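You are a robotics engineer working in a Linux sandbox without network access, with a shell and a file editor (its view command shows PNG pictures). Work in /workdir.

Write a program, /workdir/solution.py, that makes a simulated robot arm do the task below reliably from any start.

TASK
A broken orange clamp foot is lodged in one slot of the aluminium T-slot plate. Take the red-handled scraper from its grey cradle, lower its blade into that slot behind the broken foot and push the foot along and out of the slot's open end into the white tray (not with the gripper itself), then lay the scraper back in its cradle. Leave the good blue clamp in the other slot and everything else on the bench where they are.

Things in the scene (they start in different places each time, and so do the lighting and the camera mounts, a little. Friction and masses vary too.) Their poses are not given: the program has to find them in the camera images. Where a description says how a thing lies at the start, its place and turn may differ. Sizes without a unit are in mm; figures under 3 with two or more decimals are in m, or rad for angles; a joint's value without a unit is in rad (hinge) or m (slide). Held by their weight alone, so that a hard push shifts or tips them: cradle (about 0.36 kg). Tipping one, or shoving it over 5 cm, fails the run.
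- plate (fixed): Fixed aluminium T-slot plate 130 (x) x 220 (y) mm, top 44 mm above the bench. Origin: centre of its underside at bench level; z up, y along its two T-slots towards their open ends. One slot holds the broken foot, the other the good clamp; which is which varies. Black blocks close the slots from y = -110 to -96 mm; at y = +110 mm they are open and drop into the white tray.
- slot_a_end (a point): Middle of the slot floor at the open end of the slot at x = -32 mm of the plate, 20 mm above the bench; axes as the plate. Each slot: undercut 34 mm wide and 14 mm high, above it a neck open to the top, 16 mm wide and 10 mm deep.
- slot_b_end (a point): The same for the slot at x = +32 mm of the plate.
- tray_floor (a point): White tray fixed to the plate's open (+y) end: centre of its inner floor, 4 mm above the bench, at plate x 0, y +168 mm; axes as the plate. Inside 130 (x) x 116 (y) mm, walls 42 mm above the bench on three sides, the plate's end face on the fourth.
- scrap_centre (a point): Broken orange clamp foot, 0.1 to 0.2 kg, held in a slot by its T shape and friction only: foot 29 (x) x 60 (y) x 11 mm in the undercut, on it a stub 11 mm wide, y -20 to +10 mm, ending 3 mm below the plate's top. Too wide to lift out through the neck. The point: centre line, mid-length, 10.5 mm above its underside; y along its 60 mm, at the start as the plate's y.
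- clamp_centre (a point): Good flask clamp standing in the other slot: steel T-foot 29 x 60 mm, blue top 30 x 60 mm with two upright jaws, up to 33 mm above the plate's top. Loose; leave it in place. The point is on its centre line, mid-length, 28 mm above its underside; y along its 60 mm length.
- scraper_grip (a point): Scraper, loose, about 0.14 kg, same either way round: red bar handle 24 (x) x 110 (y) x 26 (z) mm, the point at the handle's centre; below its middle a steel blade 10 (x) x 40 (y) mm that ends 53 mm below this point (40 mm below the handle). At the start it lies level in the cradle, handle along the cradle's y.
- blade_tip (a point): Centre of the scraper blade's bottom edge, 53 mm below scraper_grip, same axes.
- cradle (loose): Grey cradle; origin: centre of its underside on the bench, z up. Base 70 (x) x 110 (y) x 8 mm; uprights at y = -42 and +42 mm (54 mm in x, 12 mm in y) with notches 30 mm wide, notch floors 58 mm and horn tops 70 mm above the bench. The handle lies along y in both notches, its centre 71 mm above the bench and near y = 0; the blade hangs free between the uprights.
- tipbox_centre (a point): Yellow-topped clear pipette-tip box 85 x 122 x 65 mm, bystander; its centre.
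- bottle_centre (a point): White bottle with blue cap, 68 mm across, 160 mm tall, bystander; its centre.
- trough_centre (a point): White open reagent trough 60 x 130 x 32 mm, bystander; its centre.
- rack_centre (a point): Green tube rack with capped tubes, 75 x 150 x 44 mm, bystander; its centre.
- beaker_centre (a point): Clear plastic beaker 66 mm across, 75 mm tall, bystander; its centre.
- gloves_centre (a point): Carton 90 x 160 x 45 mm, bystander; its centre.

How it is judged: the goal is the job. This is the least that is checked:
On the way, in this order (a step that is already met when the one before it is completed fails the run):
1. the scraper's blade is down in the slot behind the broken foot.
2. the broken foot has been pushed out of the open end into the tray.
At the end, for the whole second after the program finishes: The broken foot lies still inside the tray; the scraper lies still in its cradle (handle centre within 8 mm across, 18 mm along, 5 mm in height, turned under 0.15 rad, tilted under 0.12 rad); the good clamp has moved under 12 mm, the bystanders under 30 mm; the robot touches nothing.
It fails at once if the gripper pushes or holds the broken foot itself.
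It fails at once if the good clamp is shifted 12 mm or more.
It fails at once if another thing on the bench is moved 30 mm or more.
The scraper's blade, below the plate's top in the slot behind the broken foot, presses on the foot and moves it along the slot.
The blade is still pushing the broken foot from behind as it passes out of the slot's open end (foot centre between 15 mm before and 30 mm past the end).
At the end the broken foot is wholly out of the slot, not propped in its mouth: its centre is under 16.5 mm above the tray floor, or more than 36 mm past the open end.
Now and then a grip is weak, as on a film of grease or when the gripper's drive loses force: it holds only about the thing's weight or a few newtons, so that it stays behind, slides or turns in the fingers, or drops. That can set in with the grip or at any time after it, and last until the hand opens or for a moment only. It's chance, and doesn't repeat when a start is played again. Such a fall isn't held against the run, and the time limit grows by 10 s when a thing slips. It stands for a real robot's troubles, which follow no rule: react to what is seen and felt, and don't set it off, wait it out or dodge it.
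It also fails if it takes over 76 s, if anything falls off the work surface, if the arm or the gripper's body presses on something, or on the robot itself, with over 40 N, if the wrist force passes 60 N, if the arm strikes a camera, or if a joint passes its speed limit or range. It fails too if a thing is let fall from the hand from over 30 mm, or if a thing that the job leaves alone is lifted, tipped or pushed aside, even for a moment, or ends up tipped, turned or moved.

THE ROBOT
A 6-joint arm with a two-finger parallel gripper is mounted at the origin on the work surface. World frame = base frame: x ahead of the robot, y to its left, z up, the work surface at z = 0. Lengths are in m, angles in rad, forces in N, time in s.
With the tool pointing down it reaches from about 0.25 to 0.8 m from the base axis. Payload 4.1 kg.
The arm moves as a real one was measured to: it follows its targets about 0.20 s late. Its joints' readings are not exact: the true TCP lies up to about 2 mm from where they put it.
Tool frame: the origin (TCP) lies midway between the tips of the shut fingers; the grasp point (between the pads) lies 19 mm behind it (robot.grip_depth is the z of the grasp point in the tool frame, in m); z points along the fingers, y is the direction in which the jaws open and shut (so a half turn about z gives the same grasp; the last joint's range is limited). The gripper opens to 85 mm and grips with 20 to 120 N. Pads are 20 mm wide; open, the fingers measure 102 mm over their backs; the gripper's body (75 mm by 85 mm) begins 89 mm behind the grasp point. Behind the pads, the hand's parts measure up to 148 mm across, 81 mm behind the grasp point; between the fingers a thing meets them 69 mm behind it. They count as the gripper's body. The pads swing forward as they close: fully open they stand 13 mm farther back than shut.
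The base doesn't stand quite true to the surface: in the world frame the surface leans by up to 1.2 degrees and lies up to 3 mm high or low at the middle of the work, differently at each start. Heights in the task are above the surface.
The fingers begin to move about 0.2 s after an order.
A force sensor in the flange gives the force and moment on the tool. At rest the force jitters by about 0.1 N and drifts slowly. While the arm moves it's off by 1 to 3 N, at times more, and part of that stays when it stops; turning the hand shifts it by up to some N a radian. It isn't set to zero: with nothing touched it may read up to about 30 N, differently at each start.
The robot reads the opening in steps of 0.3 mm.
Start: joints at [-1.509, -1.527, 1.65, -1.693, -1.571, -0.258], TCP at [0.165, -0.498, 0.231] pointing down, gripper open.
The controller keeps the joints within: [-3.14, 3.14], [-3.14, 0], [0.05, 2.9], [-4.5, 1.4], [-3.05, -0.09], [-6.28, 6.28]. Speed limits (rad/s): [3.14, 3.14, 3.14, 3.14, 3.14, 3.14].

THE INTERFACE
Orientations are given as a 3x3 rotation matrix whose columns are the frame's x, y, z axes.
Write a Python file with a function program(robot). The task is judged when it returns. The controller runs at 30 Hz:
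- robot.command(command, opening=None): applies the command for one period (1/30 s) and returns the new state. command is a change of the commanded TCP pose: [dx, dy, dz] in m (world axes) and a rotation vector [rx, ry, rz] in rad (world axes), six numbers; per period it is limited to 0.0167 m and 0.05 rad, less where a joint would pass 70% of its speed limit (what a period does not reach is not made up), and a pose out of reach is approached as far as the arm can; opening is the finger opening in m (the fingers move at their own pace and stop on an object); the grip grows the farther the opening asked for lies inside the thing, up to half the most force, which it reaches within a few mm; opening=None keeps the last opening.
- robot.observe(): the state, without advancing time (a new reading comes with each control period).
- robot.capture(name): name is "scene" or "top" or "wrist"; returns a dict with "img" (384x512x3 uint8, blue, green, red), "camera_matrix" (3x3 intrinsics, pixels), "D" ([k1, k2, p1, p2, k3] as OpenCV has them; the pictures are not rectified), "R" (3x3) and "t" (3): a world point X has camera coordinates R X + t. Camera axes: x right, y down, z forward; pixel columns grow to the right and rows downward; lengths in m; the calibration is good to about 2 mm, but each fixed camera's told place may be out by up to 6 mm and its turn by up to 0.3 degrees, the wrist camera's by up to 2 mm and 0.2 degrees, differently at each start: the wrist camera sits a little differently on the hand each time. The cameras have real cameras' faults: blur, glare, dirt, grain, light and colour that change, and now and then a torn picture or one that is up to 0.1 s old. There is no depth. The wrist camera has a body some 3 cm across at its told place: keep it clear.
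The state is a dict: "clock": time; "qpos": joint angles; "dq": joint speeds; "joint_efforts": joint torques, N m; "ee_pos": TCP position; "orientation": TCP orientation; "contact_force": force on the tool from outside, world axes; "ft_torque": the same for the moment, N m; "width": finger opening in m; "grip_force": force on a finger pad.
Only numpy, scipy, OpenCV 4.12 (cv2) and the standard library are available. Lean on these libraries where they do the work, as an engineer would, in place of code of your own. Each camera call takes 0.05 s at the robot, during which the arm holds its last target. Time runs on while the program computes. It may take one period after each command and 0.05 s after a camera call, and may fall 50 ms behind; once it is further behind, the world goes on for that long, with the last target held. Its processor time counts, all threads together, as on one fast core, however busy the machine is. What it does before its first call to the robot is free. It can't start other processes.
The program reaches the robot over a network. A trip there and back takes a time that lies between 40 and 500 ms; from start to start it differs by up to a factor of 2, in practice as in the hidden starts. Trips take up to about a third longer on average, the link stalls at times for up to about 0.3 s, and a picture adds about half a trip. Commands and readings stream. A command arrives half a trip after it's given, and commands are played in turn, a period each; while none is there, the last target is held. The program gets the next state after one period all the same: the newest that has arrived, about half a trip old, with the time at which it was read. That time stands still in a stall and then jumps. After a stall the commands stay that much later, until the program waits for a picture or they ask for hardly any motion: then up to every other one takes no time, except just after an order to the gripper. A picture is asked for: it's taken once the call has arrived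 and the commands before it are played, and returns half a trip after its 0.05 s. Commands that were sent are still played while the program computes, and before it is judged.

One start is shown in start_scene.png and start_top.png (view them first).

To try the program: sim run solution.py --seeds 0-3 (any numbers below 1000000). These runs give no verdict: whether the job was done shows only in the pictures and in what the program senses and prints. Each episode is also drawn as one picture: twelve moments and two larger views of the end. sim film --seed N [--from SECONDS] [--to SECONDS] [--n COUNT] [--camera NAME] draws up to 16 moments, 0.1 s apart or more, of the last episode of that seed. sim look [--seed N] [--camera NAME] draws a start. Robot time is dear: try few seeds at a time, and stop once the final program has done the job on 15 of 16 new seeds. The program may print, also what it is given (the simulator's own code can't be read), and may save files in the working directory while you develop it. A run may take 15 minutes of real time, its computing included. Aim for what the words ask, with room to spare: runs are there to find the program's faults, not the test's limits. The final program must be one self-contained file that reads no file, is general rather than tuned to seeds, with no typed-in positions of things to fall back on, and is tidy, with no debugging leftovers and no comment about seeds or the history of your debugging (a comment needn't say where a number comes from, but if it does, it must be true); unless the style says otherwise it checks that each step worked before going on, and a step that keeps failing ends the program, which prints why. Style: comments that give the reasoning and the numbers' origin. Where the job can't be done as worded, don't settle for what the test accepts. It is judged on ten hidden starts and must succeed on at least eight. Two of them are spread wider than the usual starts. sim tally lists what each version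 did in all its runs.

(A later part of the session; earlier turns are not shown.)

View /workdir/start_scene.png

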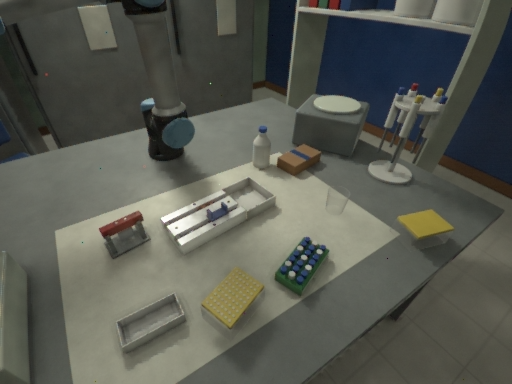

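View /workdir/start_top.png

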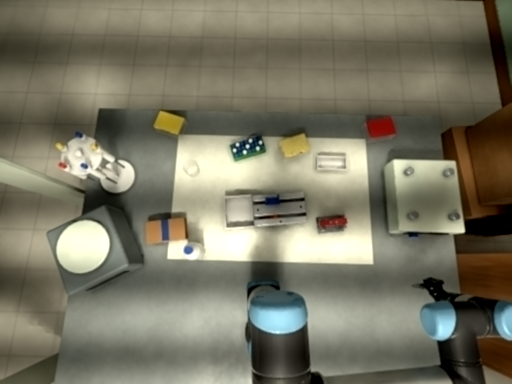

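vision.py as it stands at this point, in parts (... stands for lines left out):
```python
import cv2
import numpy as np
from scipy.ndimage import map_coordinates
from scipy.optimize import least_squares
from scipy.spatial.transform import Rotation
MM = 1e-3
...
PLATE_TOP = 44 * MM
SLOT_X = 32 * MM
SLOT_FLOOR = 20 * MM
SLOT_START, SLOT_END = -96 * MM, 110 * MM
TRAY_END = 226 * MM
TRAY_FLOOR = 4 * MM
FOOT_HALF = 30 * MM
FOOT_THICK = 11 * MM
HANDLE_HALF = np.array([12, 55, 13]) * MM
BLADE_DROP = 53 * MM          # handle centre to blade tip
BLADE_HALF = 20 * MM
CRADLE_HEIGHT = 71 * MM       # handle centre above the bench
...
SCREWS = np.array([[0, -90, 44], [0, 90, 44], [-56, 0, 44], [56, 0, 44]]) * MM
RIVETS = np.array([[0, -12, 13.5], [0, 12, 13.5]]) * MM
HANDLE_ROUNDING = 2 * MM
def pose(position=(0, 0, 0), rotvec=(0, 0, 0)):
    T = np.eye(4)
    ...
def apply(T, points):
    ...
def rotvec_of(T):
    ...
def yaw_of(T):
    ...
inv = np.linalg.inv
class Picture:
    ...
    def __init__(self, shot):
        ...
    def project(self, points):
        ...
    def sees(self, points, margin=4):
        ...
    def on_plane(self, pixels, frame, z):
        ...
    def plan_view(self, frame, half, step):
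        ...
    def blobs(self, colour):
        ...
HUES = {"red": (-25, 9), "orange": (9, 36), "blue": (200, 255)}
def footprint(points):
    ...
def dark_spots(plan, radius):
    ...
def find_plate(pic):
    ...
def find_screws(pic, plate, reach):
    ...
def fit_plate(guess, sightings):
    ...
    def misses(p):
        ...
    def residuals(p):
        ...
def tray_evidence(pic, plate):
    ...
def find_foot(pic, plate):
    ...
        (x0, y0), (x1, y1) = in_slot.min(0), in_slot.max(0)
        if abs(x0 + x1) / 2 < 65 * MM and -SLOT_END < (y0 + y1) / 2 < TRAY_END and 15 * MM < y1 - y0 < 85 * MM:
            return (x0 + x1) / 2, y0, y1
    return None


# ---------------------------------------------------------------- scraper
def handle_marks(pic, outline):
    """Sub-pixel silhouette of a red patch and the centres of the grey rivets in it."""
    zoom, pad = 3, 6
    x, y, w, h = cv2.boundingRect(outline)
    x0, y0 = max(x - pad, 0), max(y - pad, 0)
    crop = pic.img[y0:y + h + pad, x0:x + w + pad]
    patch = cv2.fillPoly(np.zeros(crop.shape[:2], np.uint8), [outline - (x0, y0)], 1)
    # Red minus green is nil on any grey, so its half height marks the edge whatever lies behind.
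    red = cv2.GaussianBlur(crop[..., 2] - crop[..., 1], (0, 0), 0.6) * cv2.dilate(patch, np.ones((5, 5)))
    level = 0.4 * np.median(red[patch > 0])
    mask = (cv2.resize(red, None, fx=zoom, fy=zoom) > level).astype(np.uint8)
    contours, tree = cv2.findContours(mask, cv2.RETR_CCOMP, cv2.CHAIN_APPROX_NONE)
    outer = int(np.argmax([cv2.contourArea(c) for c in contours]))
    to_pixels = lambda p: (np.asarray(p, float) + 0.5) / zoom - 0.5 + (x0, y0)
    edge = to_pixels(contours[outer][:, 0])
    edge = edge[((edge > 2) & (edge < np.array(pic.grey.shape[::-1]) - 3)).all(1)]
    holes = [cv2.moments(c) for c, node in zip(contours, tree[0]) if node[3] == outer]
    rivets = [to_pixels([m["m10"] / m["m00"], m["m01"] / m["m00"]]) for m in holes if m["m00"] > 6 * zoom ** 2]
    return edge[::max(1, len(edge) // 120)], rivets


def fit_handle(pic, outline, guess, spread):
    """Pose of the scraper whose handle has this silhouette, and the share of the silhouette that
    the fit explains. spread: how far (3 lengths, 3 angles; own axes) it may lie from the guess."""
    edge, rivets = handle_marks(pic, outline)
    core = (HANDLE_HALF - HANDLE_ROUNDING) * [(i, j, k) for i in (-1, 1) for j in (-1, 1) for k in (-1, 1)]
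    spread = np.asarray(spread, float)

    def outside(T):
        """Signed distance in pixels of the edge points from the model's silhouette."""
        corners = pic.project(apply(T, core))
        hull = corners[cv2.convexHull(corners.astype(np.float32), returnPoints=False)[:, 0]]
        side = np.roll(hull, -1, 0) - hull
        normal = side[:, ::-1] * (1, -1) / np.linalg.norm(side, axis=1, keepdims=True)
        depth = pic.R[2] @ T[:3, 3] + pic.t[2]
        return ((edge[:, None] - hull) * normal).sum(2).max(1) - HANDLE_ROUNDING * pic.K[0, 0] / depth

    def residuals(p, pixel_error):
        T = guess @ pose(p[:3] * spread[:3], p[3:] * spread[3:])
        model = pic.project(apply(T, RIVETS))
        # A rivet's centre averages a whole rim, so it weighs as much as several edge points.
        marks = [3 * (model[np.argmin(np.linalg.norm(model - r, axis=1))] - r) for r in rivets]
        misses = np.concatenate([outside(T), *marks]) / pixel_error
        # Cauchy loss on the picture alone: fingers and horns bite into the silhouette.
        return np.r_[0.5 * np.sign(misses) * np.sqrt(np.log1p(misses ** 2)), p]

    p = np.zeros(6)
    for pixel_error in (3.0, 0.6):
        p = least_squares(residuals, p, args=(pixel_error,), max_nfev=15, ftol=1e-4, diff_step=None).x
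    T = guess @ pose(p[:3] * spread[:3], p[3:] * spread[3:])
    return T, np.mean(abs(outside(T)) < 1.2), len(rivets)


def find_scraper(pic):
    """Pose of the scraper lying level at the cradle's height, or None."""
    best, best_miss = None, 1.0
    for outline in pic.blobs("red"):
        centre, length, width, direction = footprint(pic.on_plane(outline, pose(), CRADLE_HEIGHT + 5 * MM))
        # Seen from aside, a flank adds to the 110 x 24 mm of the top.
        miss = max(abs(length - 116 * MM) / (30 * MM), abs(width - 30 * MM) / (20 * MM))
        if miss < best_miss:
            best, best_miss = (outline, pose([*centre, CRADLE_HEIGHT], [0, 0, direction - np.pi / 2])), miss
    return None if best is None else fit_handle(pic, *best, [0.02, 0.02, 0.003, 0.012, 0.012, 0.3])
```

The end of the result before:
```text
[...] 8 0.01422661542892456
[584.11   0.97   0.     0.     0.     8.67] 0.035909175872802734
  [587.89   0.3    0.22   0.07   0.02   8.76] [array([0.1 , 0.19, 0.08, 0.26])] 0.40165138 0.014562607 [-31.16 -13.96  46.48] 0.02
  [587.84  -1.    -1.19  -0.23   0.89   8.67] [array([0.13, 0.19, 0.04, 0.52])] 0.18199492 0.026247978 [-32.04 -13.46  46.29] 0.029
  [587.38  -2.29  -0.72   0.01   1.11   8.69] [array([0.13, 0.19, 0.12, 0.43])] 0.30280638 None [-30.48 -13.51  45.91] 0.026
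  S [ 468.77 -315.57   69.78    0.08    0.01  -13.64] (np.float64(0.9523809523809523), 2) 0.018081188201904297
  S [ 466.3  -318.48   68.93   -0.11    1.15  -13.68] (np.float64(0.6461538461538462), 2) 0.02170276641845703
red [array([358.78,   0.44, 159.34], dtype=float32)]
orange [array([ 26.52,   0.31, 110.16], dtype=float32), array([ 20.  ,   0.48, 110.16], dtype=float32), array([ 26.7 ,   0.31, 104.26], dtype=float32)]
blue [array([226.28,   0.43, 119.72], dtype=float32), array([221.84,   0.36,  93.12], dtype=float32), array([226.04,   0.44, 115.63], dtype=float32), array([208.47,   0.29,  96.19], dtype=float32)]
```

```bash
cd /workdir; cat > motion0.py <<'E'

DT = 1 / 30
GRIP = np.array([[0, 1, 0, 0], [1, 0, 0, 0], [0, 0, -1, -21 * MM], [0, 0, 0, 1.]])
f6=lambda T:np.round(np.r_[T[:3,3]*1e3,np.degrees(rotvec_of(T))],1)

class Arm:
    def __init__(self, robot):
        self.robot = robot
        self.state = robot.observe()
        self.target = self.tcp()
    def tcp(self):
        T = np.eye(4); T[:3,:3]=self.state["orientation"]; T[:3,3]=self.state["ee_pos"]; return T
    def step(self, T=None, opening=None):
        T = self.target if T is None else T
        self.state = self.robot.command(np.r_[T[:3,3]-self.target[:3,3], rotvec_of(T@inv(self.target))], opening)
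        self.target = T
    def move(self, goal, speed=0.3, opening=None):
        start=self.target; shift=goal[:3,3]-start[:3,3]; turn=rotvec_of(goal@inv(start))
        d=np.linalg.norm(shift)
        t=max(1.57*d/speed,1.57*np.linalg.norm(turn)/1.4,np.sqrt(4.93*d/1.0),0.1)
        for u in 0.5-0.5*np.cos(np.linspace(0,np.pi,int(t/DT)+2)[1:]):
            T=pose(rotvec=u*turn)@start; T[:3,3]=start[:3,3]+u*shift
            self.step(T,opening)
    def hold(self,t,opening=None):
        for _ in range(round(t/DT)): self.step(None,opening)
    def look(self):
        self.hold(0.4)
        p=Picture(self.robot.capture("wrist")); self.step(); return p

def program(robot):
    arm=Arm(robot)
    arm.move(pose([0.47,-0.08,0.41],[np.pi,0,0]),0.45)
    pic=arm.look()
    plate=find_plate(pic); 
    sc=find_screws(pic,plate,.009); plate,_=fit_plate(plate,[(pic,sc,.3)])
    flip=pose(rotvec=[0,0,np.pi])
    if (tray_evidence(pic,plate) or 0.1)<(tray_evidence(pic,plate@flip) or 0.1): plate=plate@flip
    foot=find_foot(pic,plate); home=find_scraper(pic)[0]
    if home[:3,1]@plate[:3,1]<0: home=home@flip
    print('survey',f6(plate),np.round(foot,4),f6(home))
    side=np.sign(foot[0])*SLOT_X
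    arm.move(plate@pose([side+0.015,-0.06,0.165])@GRIP,0.4)
    pic=arm.look(); sc=find_screws(pic,plate,.009); S=[(pic,sc,.25)]; plate,m=fit_plate(plate,S); foot=find_foot(pic,plate)
    print('plate',f6(plate),m,np.round(foot,4))
    arm.move(home@pose([0.015,-0.05,0.075])@GRIP,0.4)
    pic=arm.look(); r=find_scraper(pic); home=r[0]
    if home[:3,1]@plate[:3,1]<0: home=home@flip
    print('scraper',f6(home),r[1:])
    home=plate@pose((inv(plate)@home)[:3,3],[0,0,yaw_of(inv(plate)@home)])
    print('level',f6(inv(plate)@home))
    arm.move(home@pose([0,0,0.045])@GRIP,0.3,0.06)
    arm.move(home@GRIP,0.12)
    arm.look()
    arm.hold(1.0,0.0)
    def inhand(tag):
        pic=arm.look()
        b=pic.blobs('red')
        r=fit_handle(pic,b[0],arm.target@inv(GRIP),[.003,.01,.01,.2,.01,.01])
        print(tag,round(arm.state['clock'],1),f6(GRIP@inv(arm.target)@r[0]),r[1:],arm.state['width'],arm.state['grip_force'],np.round(arm.state['contact_force'],1))
        return pic,inv(r[0])@arm.target
    pic,G=inhand('closed')
    arm.move(home@pose([0,0,0.07])@GRIP,0.15)
    pic,G=inhand('lifted')
    y0=foot[1]-0.028
    at=lambda y,z:plate@pose([side,y,z+BLADE_DROP])@G
    arm.move(at(y0,0.088),0.25)
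    arm.move(at(y0,0.052),0.15)
    pic,G=inhand('above')
    sc=find_screws(pic,plate,.005);S.append((pic,sc,.25)); plate,m=fit_plate(plate,S); print(f6(plate),m)
    arm.move(at(y0,0.042),0.02); arm.hold(0.6); print(np.round(arm.state['contact_force'],1))
    arm.move(at(y0,0.025),0.04)
    inhand('in')
    arm.move(at(0.104,0.025),0.06)
    inhand('pushed')
    arm.move(at(0.098,0.088),0.12)
    pic,G=inhand('out'); print(find_foot(pic,plate))
    arm.move(home@pose([0,0,0.07])@G,0.25)
    pic,G=inhand('back')
    arm.move(home@pose([0,0,0.015])@G,0.1)
    arm.move(home@pose([0,0,0.001])@G,0.03)
    inhand('down')
    arm.hold(0.8,0.06)
    arm.move(home@pose([0,0,0.075])@GRIP,0.2)
    arm.move(home@pose([0.015,-0.05,0.075])@GRIP,0.4,0.085)
    print(f6(find_scraper(arm.look())[0]))
E
cat > hook.py <<'E'

_program=program
def program(robot):
    import pickle,time
    rec={'log':[],'pics':[]}
    class W:
        grip_depth=robot.grip_depth
        def observe(s): return robot.observe()
        def command(s,c,opening=None):
            st=robot.command(c,opening); rec['log'].append((np.array(c),opening,st)); return st
        def capture(s,n):
            c=robot.capture(n); rec['pics'].append((n,c,robot.observe(),len(rec['log']))); return c
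    try: _program(W())
    finally: pickle.dump(rec,open('data/last.pk','wb'))
E
cat > go.sh <<'E'
#!/bin/bash
# usage: go.sh body.py seeds...
b=$1; shift
cat vision.py $b hook.py > dev.py
for s in "$@"; do rm -f data/last.pk; sim run dev.py --seeds $s; mv data/last.pk data/R$s.pk; done
E
cat > show.py <<'E'
import sys,pickle,cv2,numpy as np
r=pickle.load(open('data/R%s.pk'%sys.argv[1],'rb'));I=[]
for k,(n,c,s,_) in enumerate(r['pics']):
    if len(sys.argv)>2 and str(k) not in sys.argv[2:]: continue
    i=c['img'].copy();cv2.putText(i,'%d t=%.1f'%(k,s['clock']),(5,18),0,.6,(0,255,255),2);I.append(i)
n=4 if len(I)>6 else 3
while len(I)%n:I.append(I[0]*0)
cv2.imwrite('m.png',np.vstack([np.hstack(I[i:i+n]) for i in range(0,len(I),n)]))
E
chmod +x go.sh; ./go.sh motion0.py 0; python3 show.py 0
```

View /workdir/m.png

```text
seed 0: ran (34.34 s, 0.07 s of it while the program computed)
  peaks (forces smoothed over 0.04 s; joint_speed as a share of its limit): {'wrist_N': 6.66, 'joint_speed': 0.46}
  printed:
    survey [ 4.993e+02 -1.250e+02 -3.000e-01  1.000e-01 -0.000e+00 -1.330e+01] [0.0317 0.0129 0.0718] [ 3.849e+02 -3.400e+02  6.720e+01  1.000e-01  4.000e-01  2.140e+01]
    plate [ 4.979e+02 -1.280e+02  1.700e+00  7.000e-01  1.000e-01 -1.330e+01] [array([0.08048413, 0.09922579, 0.15452357, 0.04305119])] [0.0323 0.0125 0.0721]
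    scraper [ 3.811e+02 -3.427e+02  6.910e+01  4.000e-01  1.000e-01  2.130e+01] (np.float64(1.0), 2)
    level [ -64.5 -235.1   69.9    0.    -0.    34.5]
    closed 10.9 [ 1.2 -4.1 -3.2  1.2 -0.2  0. ] (np.float64(0.6446280991735537), 3) 0.021306 60.8465051651001 [ -0.4 -13.   -3.1]
    lifted 12.5 [ 1.4 -4.  -6.4 -2.1  0.1 -0.2] (np.float64(0.631578947368421), 3) 0.021306 60.297943353652954 [ -0.5 -12.1  -9.5]
    above 15.4 [ 0.7 -1.4 -2.4 -0.5 -0.2 -0.2] (np.float64(0.5887096774193549), 2) 0.021306 60.256991386413574 [ -5.4 -10.8  -9.3]
    [ 4.984e+02 -1.281e+02  1.900e+00  6.000e-01 -1.000e-01 -1.340e+01] [array([0.21023929, 0.37654807, 0.42234749, 0.36442778]), array([0.30618239, 0.34395523, 1.3514575 ])]
    [ -4.6 -10.4  -9.2]
    in 18.7 [ 0.8 -1.9 -3.6 -0.8 -0.2 -0.3] (np.float64(0.6016260162601627), 2) 0.021306 60.30583620071411 [ -4.8 -11.   -9.7]
    pushed 22.7 [ 0.3 -0.  -0.4  0.5 -0.1 -0. ] (np.float64(0.6016260162601627), 2) 0.021306 60.27392506599426 [ -5.4 -10.   -9.6]
    out 24.6 [ 0.6 -1.1 -2.2 -0.4 -0.2 -0.2] (np.float64(0.5564516129032258), 2) 0.021306 60.27448296546936 [ -4.3 -10.7  -9.7]
    (np.float64(0.031359994437141346), np.float64(0.11633232074067527), np.float64(0.17211073157978501))
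    back 27.6 [ 1.8 -3.4 -4.4  0.3 -0.2  0. ] (np.float64(0.6240601503759399), 3) 0.021306 60.27626037597656 [ -0.1 -11.8  -9.3]
    down 30.0 [ 1.1 -3.8 -3.4  1.4 -0.3  0. ] (np.float64(0.631578947368421), 3) 0.021306 60.236549377441406 [ -0.4 -12.2  -9.2]
    [ 3.778e+02 -3.402e+02  6.880e+01  3.000e-01  1.000e-01  2.130e+01]
seed 0 drawn, picture: /workdir/pics/film_6_0.png
1 run
```

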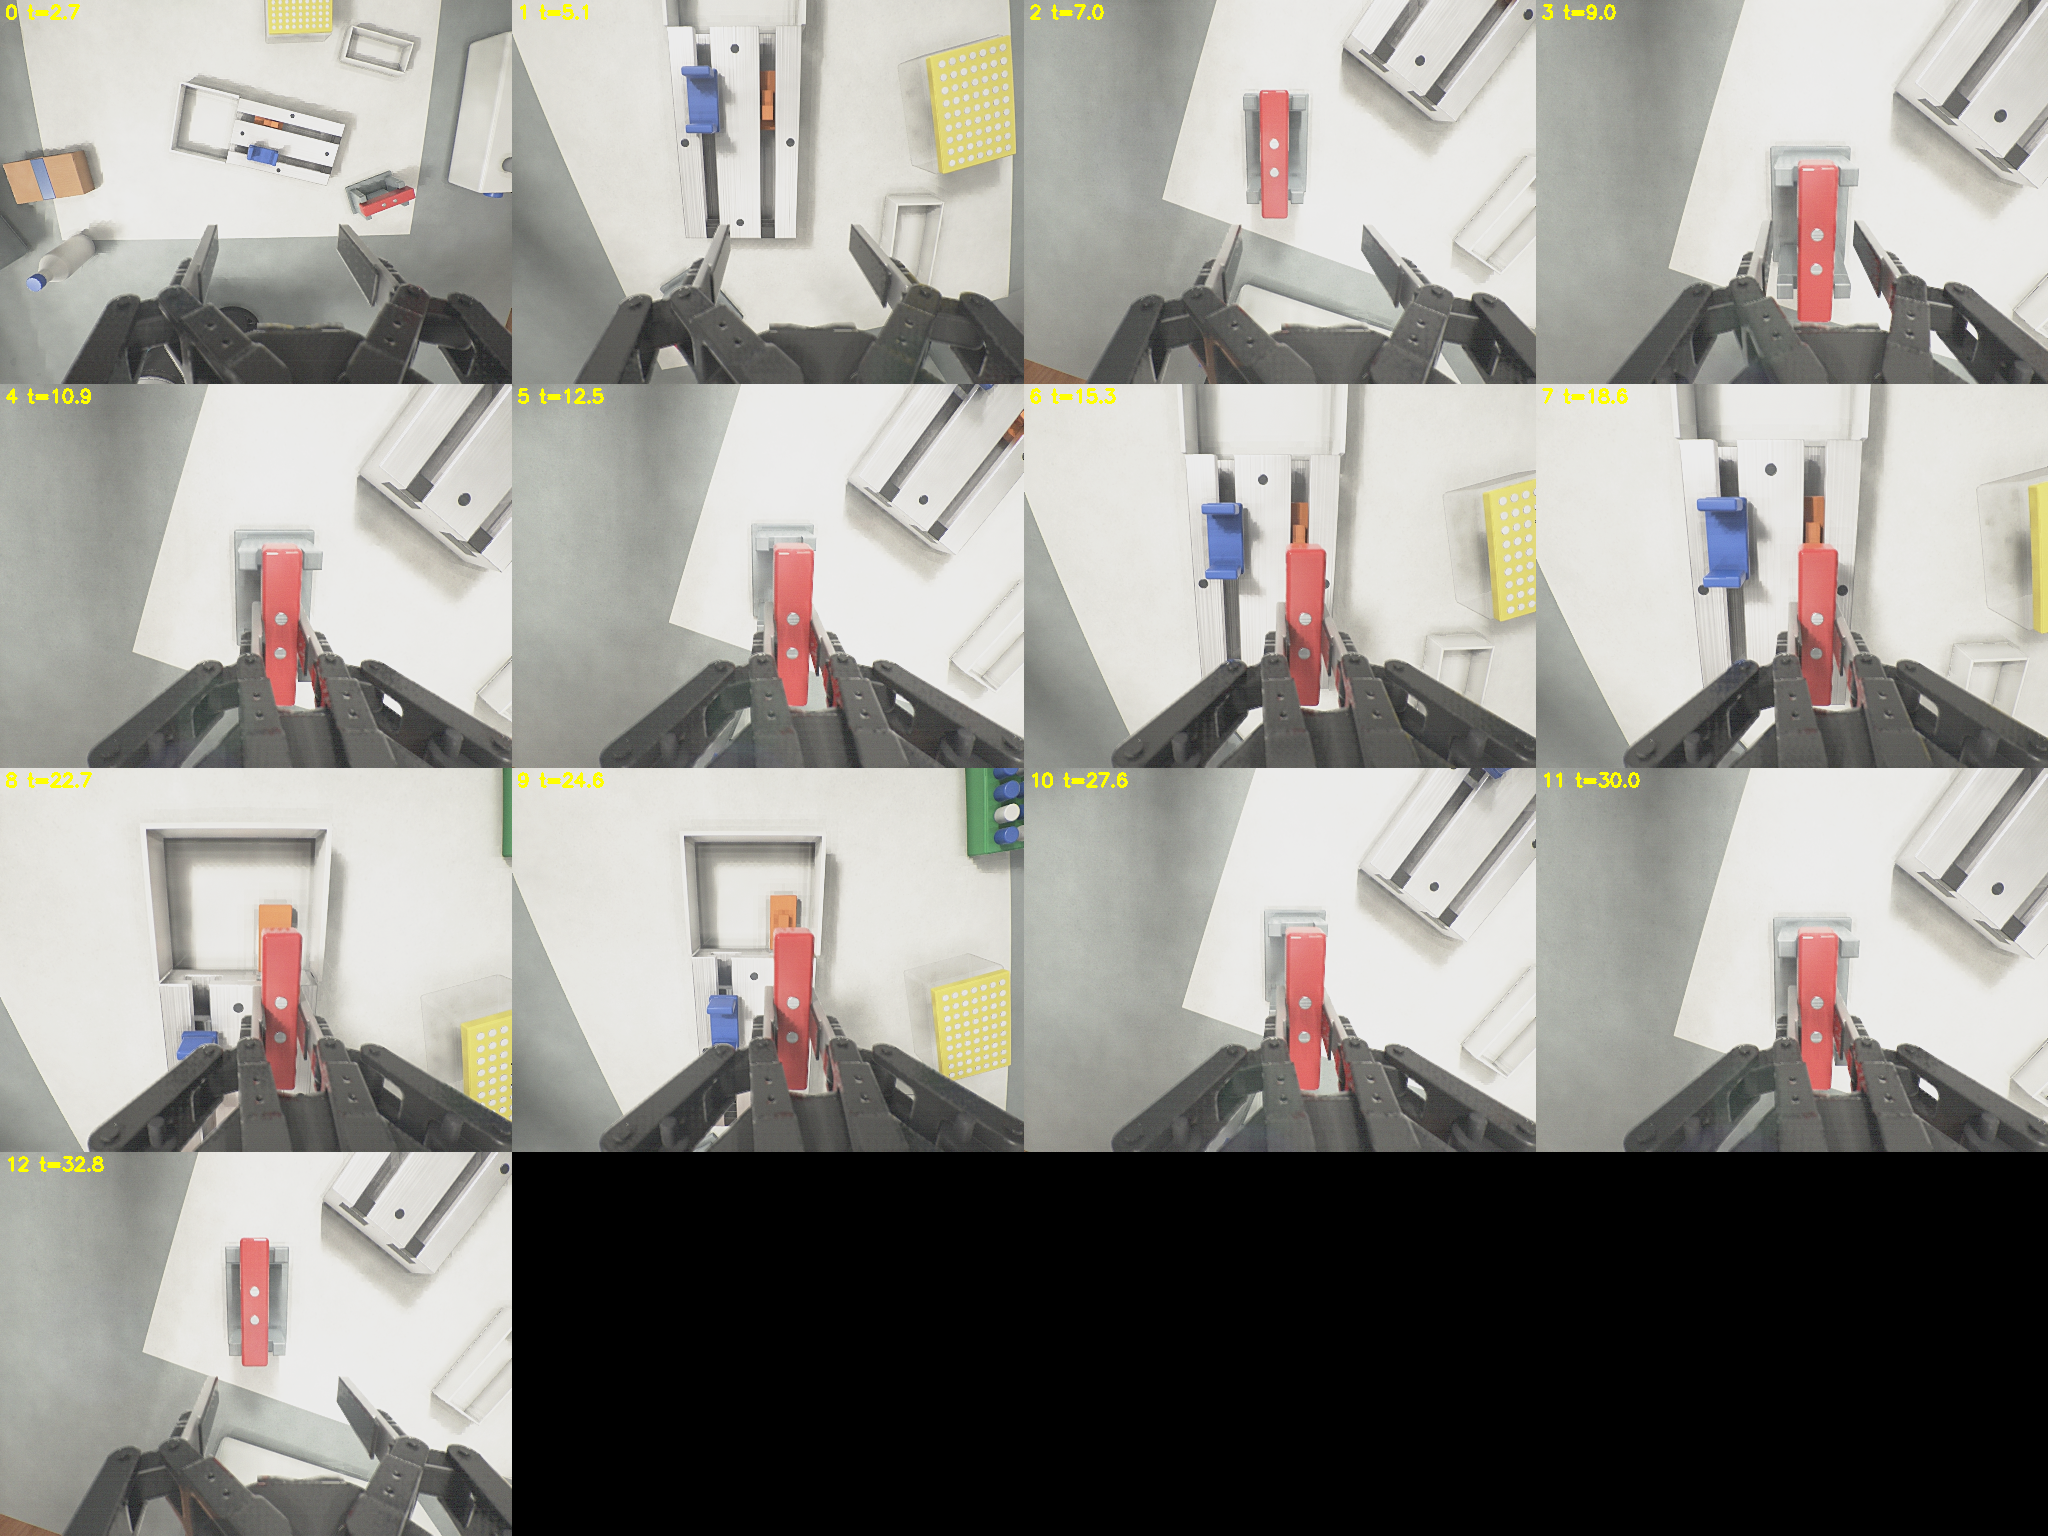

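```bash
cd /workdir; cat > t2.py <<'E'
from vision import *
import pickle
r=pickle.load(open('data/R0.pk','rb'));O=[];O2=[]
for k in (3,4,6,8,10):
    p=Picture(r['pics'][k][1]);b=p.blobs('red')[0];e,rv=handle_marks(p,b)
    z=lambda I:cv2.resize(np.clip(I,0,255).astype('u1')[150:335,245:325],None,fx=4,fy=4,interpolation=cv2.INTER_CUBIC)
    I=z(p.img)
    for q in list(e)+rv: cv2.circle(I,tuple(np.rint((q-(245,150)+.5)*4-.5).astype(int)),1,(0,255,0),-1)
    O.append(I);O2.append(z(np.dstack([(p.img[...,2]-p.img[...,1])*2]*3)))
cv2.imwrite('m.png',np.vstack([np.hstack(O),np.hstack(O2)]))
for c,o,s in r['log'][::6]: print(round(s['clock'],2),np.round(s['ee_pos']*1e3,1),np.round(s['contact_force'],1),np.round(s['ft_torque'],2),round(s['width']*1e3,1),round(s['grip_force'],1)) if 8.5<s['clock']<24 else 0
E
python3 t2.py
```

View /workdir/m.png

```text
9.04 [ 381.1 -342.5   48.1] [ -0.4 -12.7  -7.7] [-0.44 -0.06  0.13] 60.1 0.0
9.21 [ 381.1 -342.5   48.1] [ -0.7 -13.1  -7.9] [-0.45 -0.05  0.13] 60.1 0.0
9.44 [ 381.1 -342.5   48. ] [ -0.7 -12.8  -7.4] [-0.44 -0.05  0.14] 60.1 0.0
9.66 [ 381.1 -342.5   48.1] [ -0.5 -13.2  -7.9] [-0.45 -0.05  0.13] 39.1 0.0
9.86 [ 381.3 -342.7   48.4] [ -1.  -12.8  -3.2] [-0.31 -0.05  0.14] 21.3 60.8
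10.05 [ 381.3 -342.7   48.4] [ -0.6 -13.   -3.2] [-0.32 -0.06  0.14] 21.3 60.8
10.22 [ 381.3 -342.7   48.4] [ -0.6 -13.   -3. ] [-0.33 -0.05  0.14] 21.3 60.8
10.43 [ 381.2 -342.7   48.4] [ -0.5 -13.2  -3.1] [-0.32 -0.05  0.13] 21.3 60.8
11.08 [ 381.2 -342.7   48.4] [ -0.5 -13.1  -3.1] [-0.31 -0.05  0.13] 21.3 60.8
11.3 [ 381.2 -342.6   48.5] [ -0.6 -13.3  -9. ] [-0.46 -0.06  0.13] 21.3 60.3
11.47 [ 380.9 -342.4   54.3] [ -0.8 -12.9 -11.4] [-0.44 -0.06  0.12] 21.3 60.3
11.7 [ 381.1 -342.9   79.3] [ -0.2 -13.1 -10.1] [-0.44 -0.09  0.12] 21.3 60.3
11.89 [ 381.2 -343.3  102. ] [  0.8 -13.6  -9.8] [-0.44 -0.1   0.13] 21.3 60.3
12.49 [ 381.  -343.2  117.9] [ -0.5 -12.1  -9.5] [-0.43 -0.07  0.12] 21.3 60.3
12.7 [ 381.  -343.2  117.9] [ -0.3 -12.   -9.9] [-0.42 -0.07  0.12] 21.3 60.3
12.89 [ 381.3 -342.8  117.9] [ -0.8 -13.   -9.7] [-0.48 -0.04  0.13] 21.3 60.3
13.11 [ 387.7 -334.2  118.4] [ -1.1 -12.9  -9.9] [-0.52  0.    0.13] 21.3 60.3
13.28 [ 398.2 -320.   119.1] [ -1.8 -13.7 -10.5] [-0.57  0.01  0.13] 21.3 60.3
13.51 [ 423.5 -286.2  120.9] [ -2.1 -11.8  -9.6] [-0.45 -0.03  0.13] 21.3 60.3
13.7 [ 448.3 -252.7  122.6] [ -3.  -12.8 -10.2] [-0.51  0.04  0.14] 21.3 60.3
13.91 [ 477.4 -213.2  124.6] [ -4.1 -12.8  -9.3] [-0.5   0.05  0.13] 21.3 60.3
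14.07 [ 497.  -186.2  126. ] [ -4.2 -10.7  -9.2] [-0.46  0.06  0.13] 21.3 60.3
14.28 [ 516.2 -159.6  127.4] [ -4.6 -10.7  -9.8] [-0.43  0.07  0.12] 21.3 60.3
14.51 [ 524.  -148.9  126.2] [ -5.1 -10.4  -8.1] [-0.47  0.12  0.12] 21.3 60.3
14.72 [ 525.1 -147.2  109.6] [ -5.4 -10.7  -9.3] [-0.47  0.14  0.12] 21.3 60.3
15.38 [ 525.1 -146.6   92. ] [ -5.4 -10.8  -9.3] [-0.5   0.14  0.12] 21.3 60.3
15.53 [ 525.1 -146.6   92. ] [ -5.6 -10.8  -9.2] [-0.5   0.15  0.13] 21.3 60.3
15.77 [ 525.1 -146.7   91.9] [ -5.5 -11.1  -9. ] [-0.5   0.15  0.13] 21.3 60.3
15.97 [ 525.1 -146.9   91. ] [ -5.3 -10.   -9.4] [-0.47  0.14  0.11] 21.3 60.3
16.18 [ 525.1 -147.4   88.6] [ -5.3 -10.3  -9.4] [-0.47  0.13  0.12] 21.3 60.3
16.35 [ 525.2 -148.    85.7] [ -6.  -10.7  -8.8] [-0.46  0.16  0.13] 21.3 60.3
16.52 [ 525.2 -148.6   82.6] [ -4.8 -10.2  -9.4] [-0.46  0.1   0.12] 21.3 60.3
16.77 [ 525.2 -149.2   79.4] [ -5.5 -10.4  -9.9] [-0.43  0.12  0.12] 21.3 60.3
16.94 [ 525.2 -149.4   78.4] [ -5.2 -10.8  -9.7] [-0.44  0.11  0.12] 21.3 60.3
17.16 [ 525.2 -149.5   78.2] [ -5.  -10.7  -9.1] [-0.43  0.11  0.11] 21.3 60.3
17.37 [ 525.2 -149.5   78.1] [ -5.  -10.7  -9.4] [-0.43  0.1   0.12] 21.3 60.3
17.54 [ 525.3 -149.5   77.7] [ -5.  -11.   -9.2] [-0.44  0.11  0.13] 21.3 60.3
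17.76 [ 525.3 -149.5   73.9] [-5.9 -9.9 -9.1] [-0.41  0.12  0.11] 21.3 60.3
17.97 [ 525.3 -149.4   67.2] [ -4.8 -10.5  -8.7] [-0.42  0.09  0.12] 21.3 60.3
18.16 [ 525.2 -149.3   62.6] [ -4.8 -10.3  -9.5] [-0.41  0.1   0.12] 21.3 60.3
18.77 [ 525.3 -149.3   61.1] [ -5.2 -11.   -9.4] [-0.44  0.12  0.12] 21.3 60.3
18.98 [ 525.3 -149.4   61.1] [ -5.4 -11.3  -9.4] [-0.45  0.11  0.12] 21.3 60.3
19.18 [ 525.4 -148.7   61.1] [ -5.5 -11.   -9.1] [-0.44  0.11  0.12] 21.3 60.3
19.39 [ 526.1 -146.1   61.2] [ -5.5 -10.8  -9.9] [-0.46  0.12  0.12] 21.3 60.3
19.57 [ 527.  -142.1   61.2] [ -4.3 -10.6  -9.1] [-0.54  0.11  0.11] 21.3 60.3
19.79 [ 528.6 -135.5   61.3] [ -5.7 -11.1  -9.3] [-0.58  0.15  0.12] 21.3 60.3
19.95 [ 530.  -129.5   61.3] [ -5.8 -11.7  -9.1] [-0.57  0.16  0.12] 21.3 60.3
20.19 [ 532.7 -118.2   61.4] [ -5.  -11.4  -9.1] [-0.57  0.14  0.12] 21.3 60.3
20.38 [ 535.2 -107.9   61.6] [ -4.9 -11.8  -9.5] [-0.59  0.14  0.12] 21.3 60.3
20.57 [537.7 -97.1  61.7] [ -5.  -11.   -9.3] [-0.54  0.15  0.12] 21.3 60.3
20.77 [540.5 -85.5  61.8] [ -5.7 -11.1  -9.3] [-0.54  0.14  0.11] 21.3 60.3
21.0 [543.5 -72.8  61.9] [ -5.7 -11.1  -9.1] [-0.52  0.15  0.12] 21.3 60.3
21.19 [545.9 -62.7  62. ] [ -4.8 -11.   -8.7] [-0.51  0.14  0.12] 21.3 60.3
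21.36 [547.8 -54.7  62.1] [ -5.2 -10.7  -8.3] [-0.45  0.13  0.12] 21.3 60.3
21.59 [550.  -45.3  62.2] [ -4.8 -11.  -10.3] [-0.44  0.09  0.12] 21.3 60.3
21.79 [551.4 -39.3  62.2] [-4.7 -9.6 -9.3] [-0.4   0.11  0.11] 21.3 60.3
21.93 [552.1 -36.2  62.3] [ -5.1 -10.7  -8.4] [-0.42  0.12  0.11] 21.3 60.3
22.15 [552.7 -33.7  62.3] [ -5.6 -10.4  -9.7] [-0.41  0.11  0.12] 21.3 60.3
22.89 [552.9 -33.1  62.3] [ -5.  -10.3  -9.4] [-0.43  0.11  0.12] 21.3 60.3
23.07 [552.9 -33.1  62.4] [ -5.5 -10.6  -9.7] [-0.42  0.11  0.12] 21.3 60.3
23.25 [552.7 -33.5  66.4] [ -5.4 -10.3 -10. ] [-0.41  0.12  0.12] 21.3 60.3
23.47 [552.4 -35.3  83.5] [ -5.3 -10.8 -10. ] [-0.41  0.12  0.11] 21.3 60.3
23.69 [551.9 -37.8 107.4] [ -6.8 -11.1  -8.6] [-0.43  0.14  0.12] 21.3 60.3
23.87 [551.6 -39.1 120.2] [ -5.5 -10.4  -9.5] [-0.44  0.13  0.12] 21.3 60.3
```

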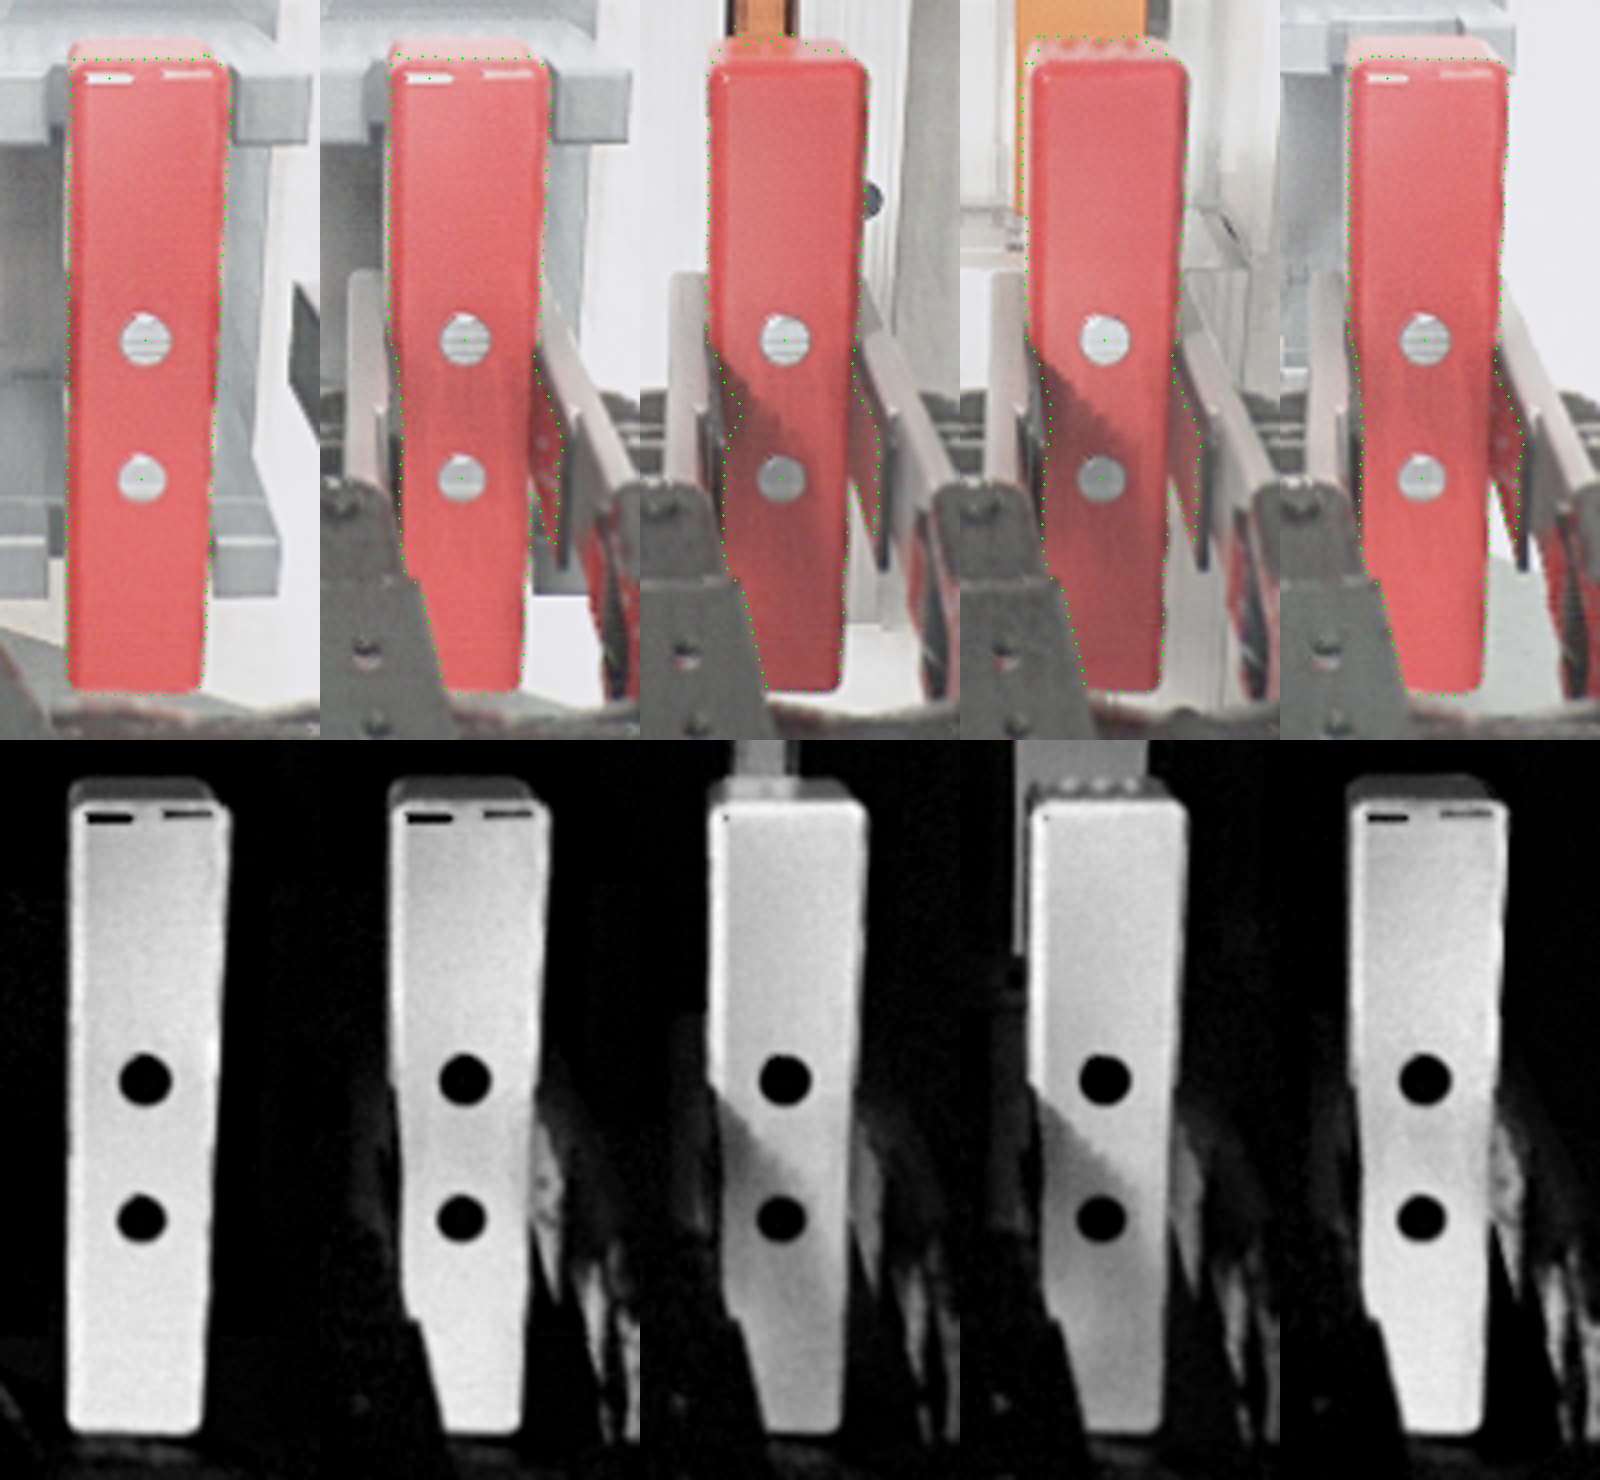

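```bash
cd /workdir; python3 - <<'E'
s=open('vision.py').read()
a=s.index('def handle_marks');b=s.index('def find_scraper')
s=s[:a]+'''def handle_marks(pic, outline):
    """Sub-pixel edge points of a red patch and the centres of the grey rivets in it."""
    zoom, pad = 3, 6
    x, y, w, h = cv2.boundingRect(outline)
    x0, y0 = max(x - pad, 0), max(y - pad, 0)
    crop = pic.img[y0:y + h + pad, x0:x + w + pad]
    patch = cv2.fillPoly(np.zeros(crop.shape[:2], np.uint8), [outline - (x0, y0)], 1)
    # Red minus green is nil on any grey, so half its local height marks the edge whatever lies behind.
    red = cv2.GaussianBlur(crop[..., 2] - crop[..., 1], (0, 0), 0.6) * cv2.dilate(patch, np.ones((5, 5)))
    height = np.maximum(cv2.dilate(red, np.ones((7, 7))), 0.7 * max(np.median(red[patch > 0]), 1))
    mask = (cv2.resize(red / height, None, fx=zoom, fy=zoom) > 0.5).astype(np.uint8)
    contours, tree = cv2.findContours(mask, cv2.RETR_CCOMP, cv2.CHAIN_APPROX_NONE)
    if not contours:
        return np.zeros((0, 2)), []
    outer = int(np.argmax([cv2.contourArea(c) for c in contours]))

    def to_pixels(p):
        return (np.asarray(p, float) + 0.5) / zoom - 0.5 + (x0, y0)

    edge = to_pixels(contours[outer][:, 0])
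    edge = edge[((edge > 2) & (edge < np.array(pic.grey.shape[::-1]) - 3)).all(1)]
    rivets = []
    for hole in (c for c, node in zip(contours, tree[0]) if node[3] == outer):
        m = cv2.moments(hole)
        # Glints make holes too, but not round ones.
        if m["m00"] > max(6 * zoom ** 2, 0.6 * np.pi * cv2.minEnclosingCircle(hole)[1] ** 2):
            rivets.append(to_pixels([m["m10"] / m["m00"], m["m01"] / m["m00"]]))
    return edge[::max(1, len(edge) // 150)], rivets


def fit_handle(pic, outline, guess, spread):
    """Pose of the scraper whose handle makes this red patch, and the share of the patch's edge that
    the fit explains. spread: how far (3 lengths, 3 angles; own axes) it may lie from the guess."""
    edge, rivets = handle_marks(pic, outline)
    signs = np.array([(i, j, k) for i in (-1, 1) for j in (-1, 1) for k in (-1, 1)])
    core = (HANDLE_HALF - HANDLE_ROUNDING) * signs
    up = guess[2, :3] * (1, 0, 1)
    upper_face = signs[:, np.argmax(abs(up))] == np.sign(up[np.argmax(abs(up))])
    spread = np.asarray(spread, float)

    def outside(corners):
        hull = corners[cv2.convexHull(corners.astype(np.float32), returnPoints=False)[:, 0]]
        side = np.roll(hull, -1, 0) - hull
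        normal = side[:, ::-1] * (1, -1) / np.linalg.norm(side, axis=1, keepdims=True)
        return (edge @ normal.T - (hull * normal).sum(1)).max(1)

    def edge_misses(T):
        """Flanks seen at a grazing angle lose their colour, so an edge point may belong to the
        outline of the whole handle or to that of its upper face: take the nearer."""
        corners = pic.project(apply(T, core))
        rounding = HANDLE_ROUNDING * pic.K[0, 0] / (pic.R[2] @ T[:3, 3] + pic.t[2] - HANDLE_HALF[2])
        whole, face = outside(corners) - rounding, outside(corners[upper_face]) - rounding
        return np.where(abs(whole) < abs(face), whole, face)

    def posed(p):
        return guess @ pose(p[:3] * spread[:3], p[3:] * spread[3:])

    def residuals(p, pixel_error):
        T = posed(p)
        model = pic.project(apply(T, RIVETS))
        marks = [model[np.argmin(np.linalg.norm(model - r, axis=1))] - r for r in rivets]
        misses = np.concatenate([edge_misses(T), *marks]) / pixel_error
        # A rivet's centre averages a whole rim, so it weighs as much as many edge points.
        weight = np.where(np.arange(len(misses)) < len(edge), 0.7, 3.0)
        # Cauchy loss on the picture alone: fingers, shadows and reflections bite into the edge.
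        return np.r_[weight * np.sign(misses) * np.sqrt(np.log1p(misses ** 2)), p]

    p = np.zeros(6)
    for pixel_error in (4.0, 0.7):
        p = least_squares(residuals, p, args=(pixel_error,), method="lm", max_nfev=120, ftol=1e-4).x
    return posed(p), np.mean(abs(edge_misses(posed(p))) < 1.2), len(rivets)


'''+s[b:]
open('vision.py','w').write(s)
E
cat > t3.py <<'E'
exec(open('vision.py').read()+open('motion0.py').read())
import pickle,sys,time
np.set_printoptions(suppress=True,linewidth=150)
for sd in sys.argv[1:]:
  r=pickle.load(open('data/R%s.pk'%sd,'rb'))
  for k,(n,c,s,i) in enumerate(r['pics']):
    if k==0 or k==1: continue
    p=Picture(c);T=np.eye(4);T[:3,:3]=s['orientation'];T[:3,3]=s['ee_pos'];t=time.time()
    if k in(2,12): q=find_scraper(p);print(k,f6(q[0]),q[1:]);continue
    q=fit_handle(p,p.blobs('red')[0],T@inv(GRIP),[.003,.01,.01,.2,.01,.01])
    print(k,f6(GRIP@inv(T)@q[0]),q[1:],round(time.time()-t,3), f6(q[0]) if k==3 else '')
E
python3 t3.py 0; for r in 0.001 0.003; do sed "s/^HANDLE_ROUNDING.*/HANDLE_ROUNDING=$r/" vision.py >v2.py; sed s/vision.py/v2.py/ t3.py > t3b.py; python3 t3b.py 0|head -4; done
```

```text
2 [ 381.2 -343.2   65.7    0.2   -0.    21.2] (np.float64(0.993421052631579), 2)
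3 [ 0.8 -1.6 -2.6 -0.7  0.2 -0.1] (np.float64(0.9079754601226994), 2) 0.05 [ 382.3 -343.9   66.5   -0.1   -0.1   21.2]
4 [ 0.5 -0.4 -1.  -0.   0.3 -0.1] (np.float64(0.5960264900662252), 2) 0.04 
5 [ 0.5 -0.9 -2.  -0.4  0.3 -0.1] (np.float64(0.5555555555555556), 2) 0.044 
6 [ 0.6 -1.5 -2.4 -0.5  0.3  0.1] (np.float64(0.631578947368421), 2) 0.043 
7 [ 1.1 -3.  -5.3 -1.5 -0.6 -0.2] (np.float64(0.5806451612903226), 2) 0.07 
8 [ 0.5 -1.  -2.  -0.2  0.3  0.1] (np.float64(0.5974025974025974), 2) 0.074 
9 [ 0.4  0.2 -0.1  0.2  0.3  0.1] (np.float64(0.5276073619631901), 2) 0.043 
10 [ 1.1 -0.7 -2.1 -0.5  0.3 -0.1] (np.float64(0.5672514619883041), 2) 0.049 
11 [ 0.5 -0.3 -0.6 -0.1  0.3 -0.1] (np.float64(0.6291390728476821), 2) 0.04 
12 [ 378.  -340.7   65.4    0.     0.    21.3] (np.float64(0.9605263157894737), 2)
2 [ 381.2 -343.3   64.9    0.2   -0.    21.2] (np.float64(0.993421052631579), 2)
3 [ 0.8 -2.1 -3.7 -0.6  0.3 -0. ] (np.float64(0.9079754601226994), 2) 0.027 [ 382.5 -344.3   65.4   -0.     0.    21.2]
4 [ 0.8 -1.9 -3.7 -0.5  0.3  0. ] (np.float64(0.5629139072847682), 2) 0.028 
5 [ 1.5 -4.9 -8.7 -2.5 -0.2 -0.3] (np.float64(0.631578947368421), 2) 0.038 
2 [ 381.1 -343.2   66.5    0.2    0.    21.2] (np.float64(0.993421052631579), 2)
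3 [ 0.6 -0.4 -0.6 -0.5  0.1 -0.1] (np.float64(0.9815950920245399), 2) 0.026 [ 381.8 -342.9   68.5    0.1   -0.1   21.2]
4 [ 0.4  0.1 -0.1 -0.   0.2 -0.2] (np.float64(0.6357615894039735), 2) 0.023 
5 [ 0.4 -0.3 -0.7 -0.5  0.3 -0.2] (np.float64(0.6374269005847953), 2) 0.024
```

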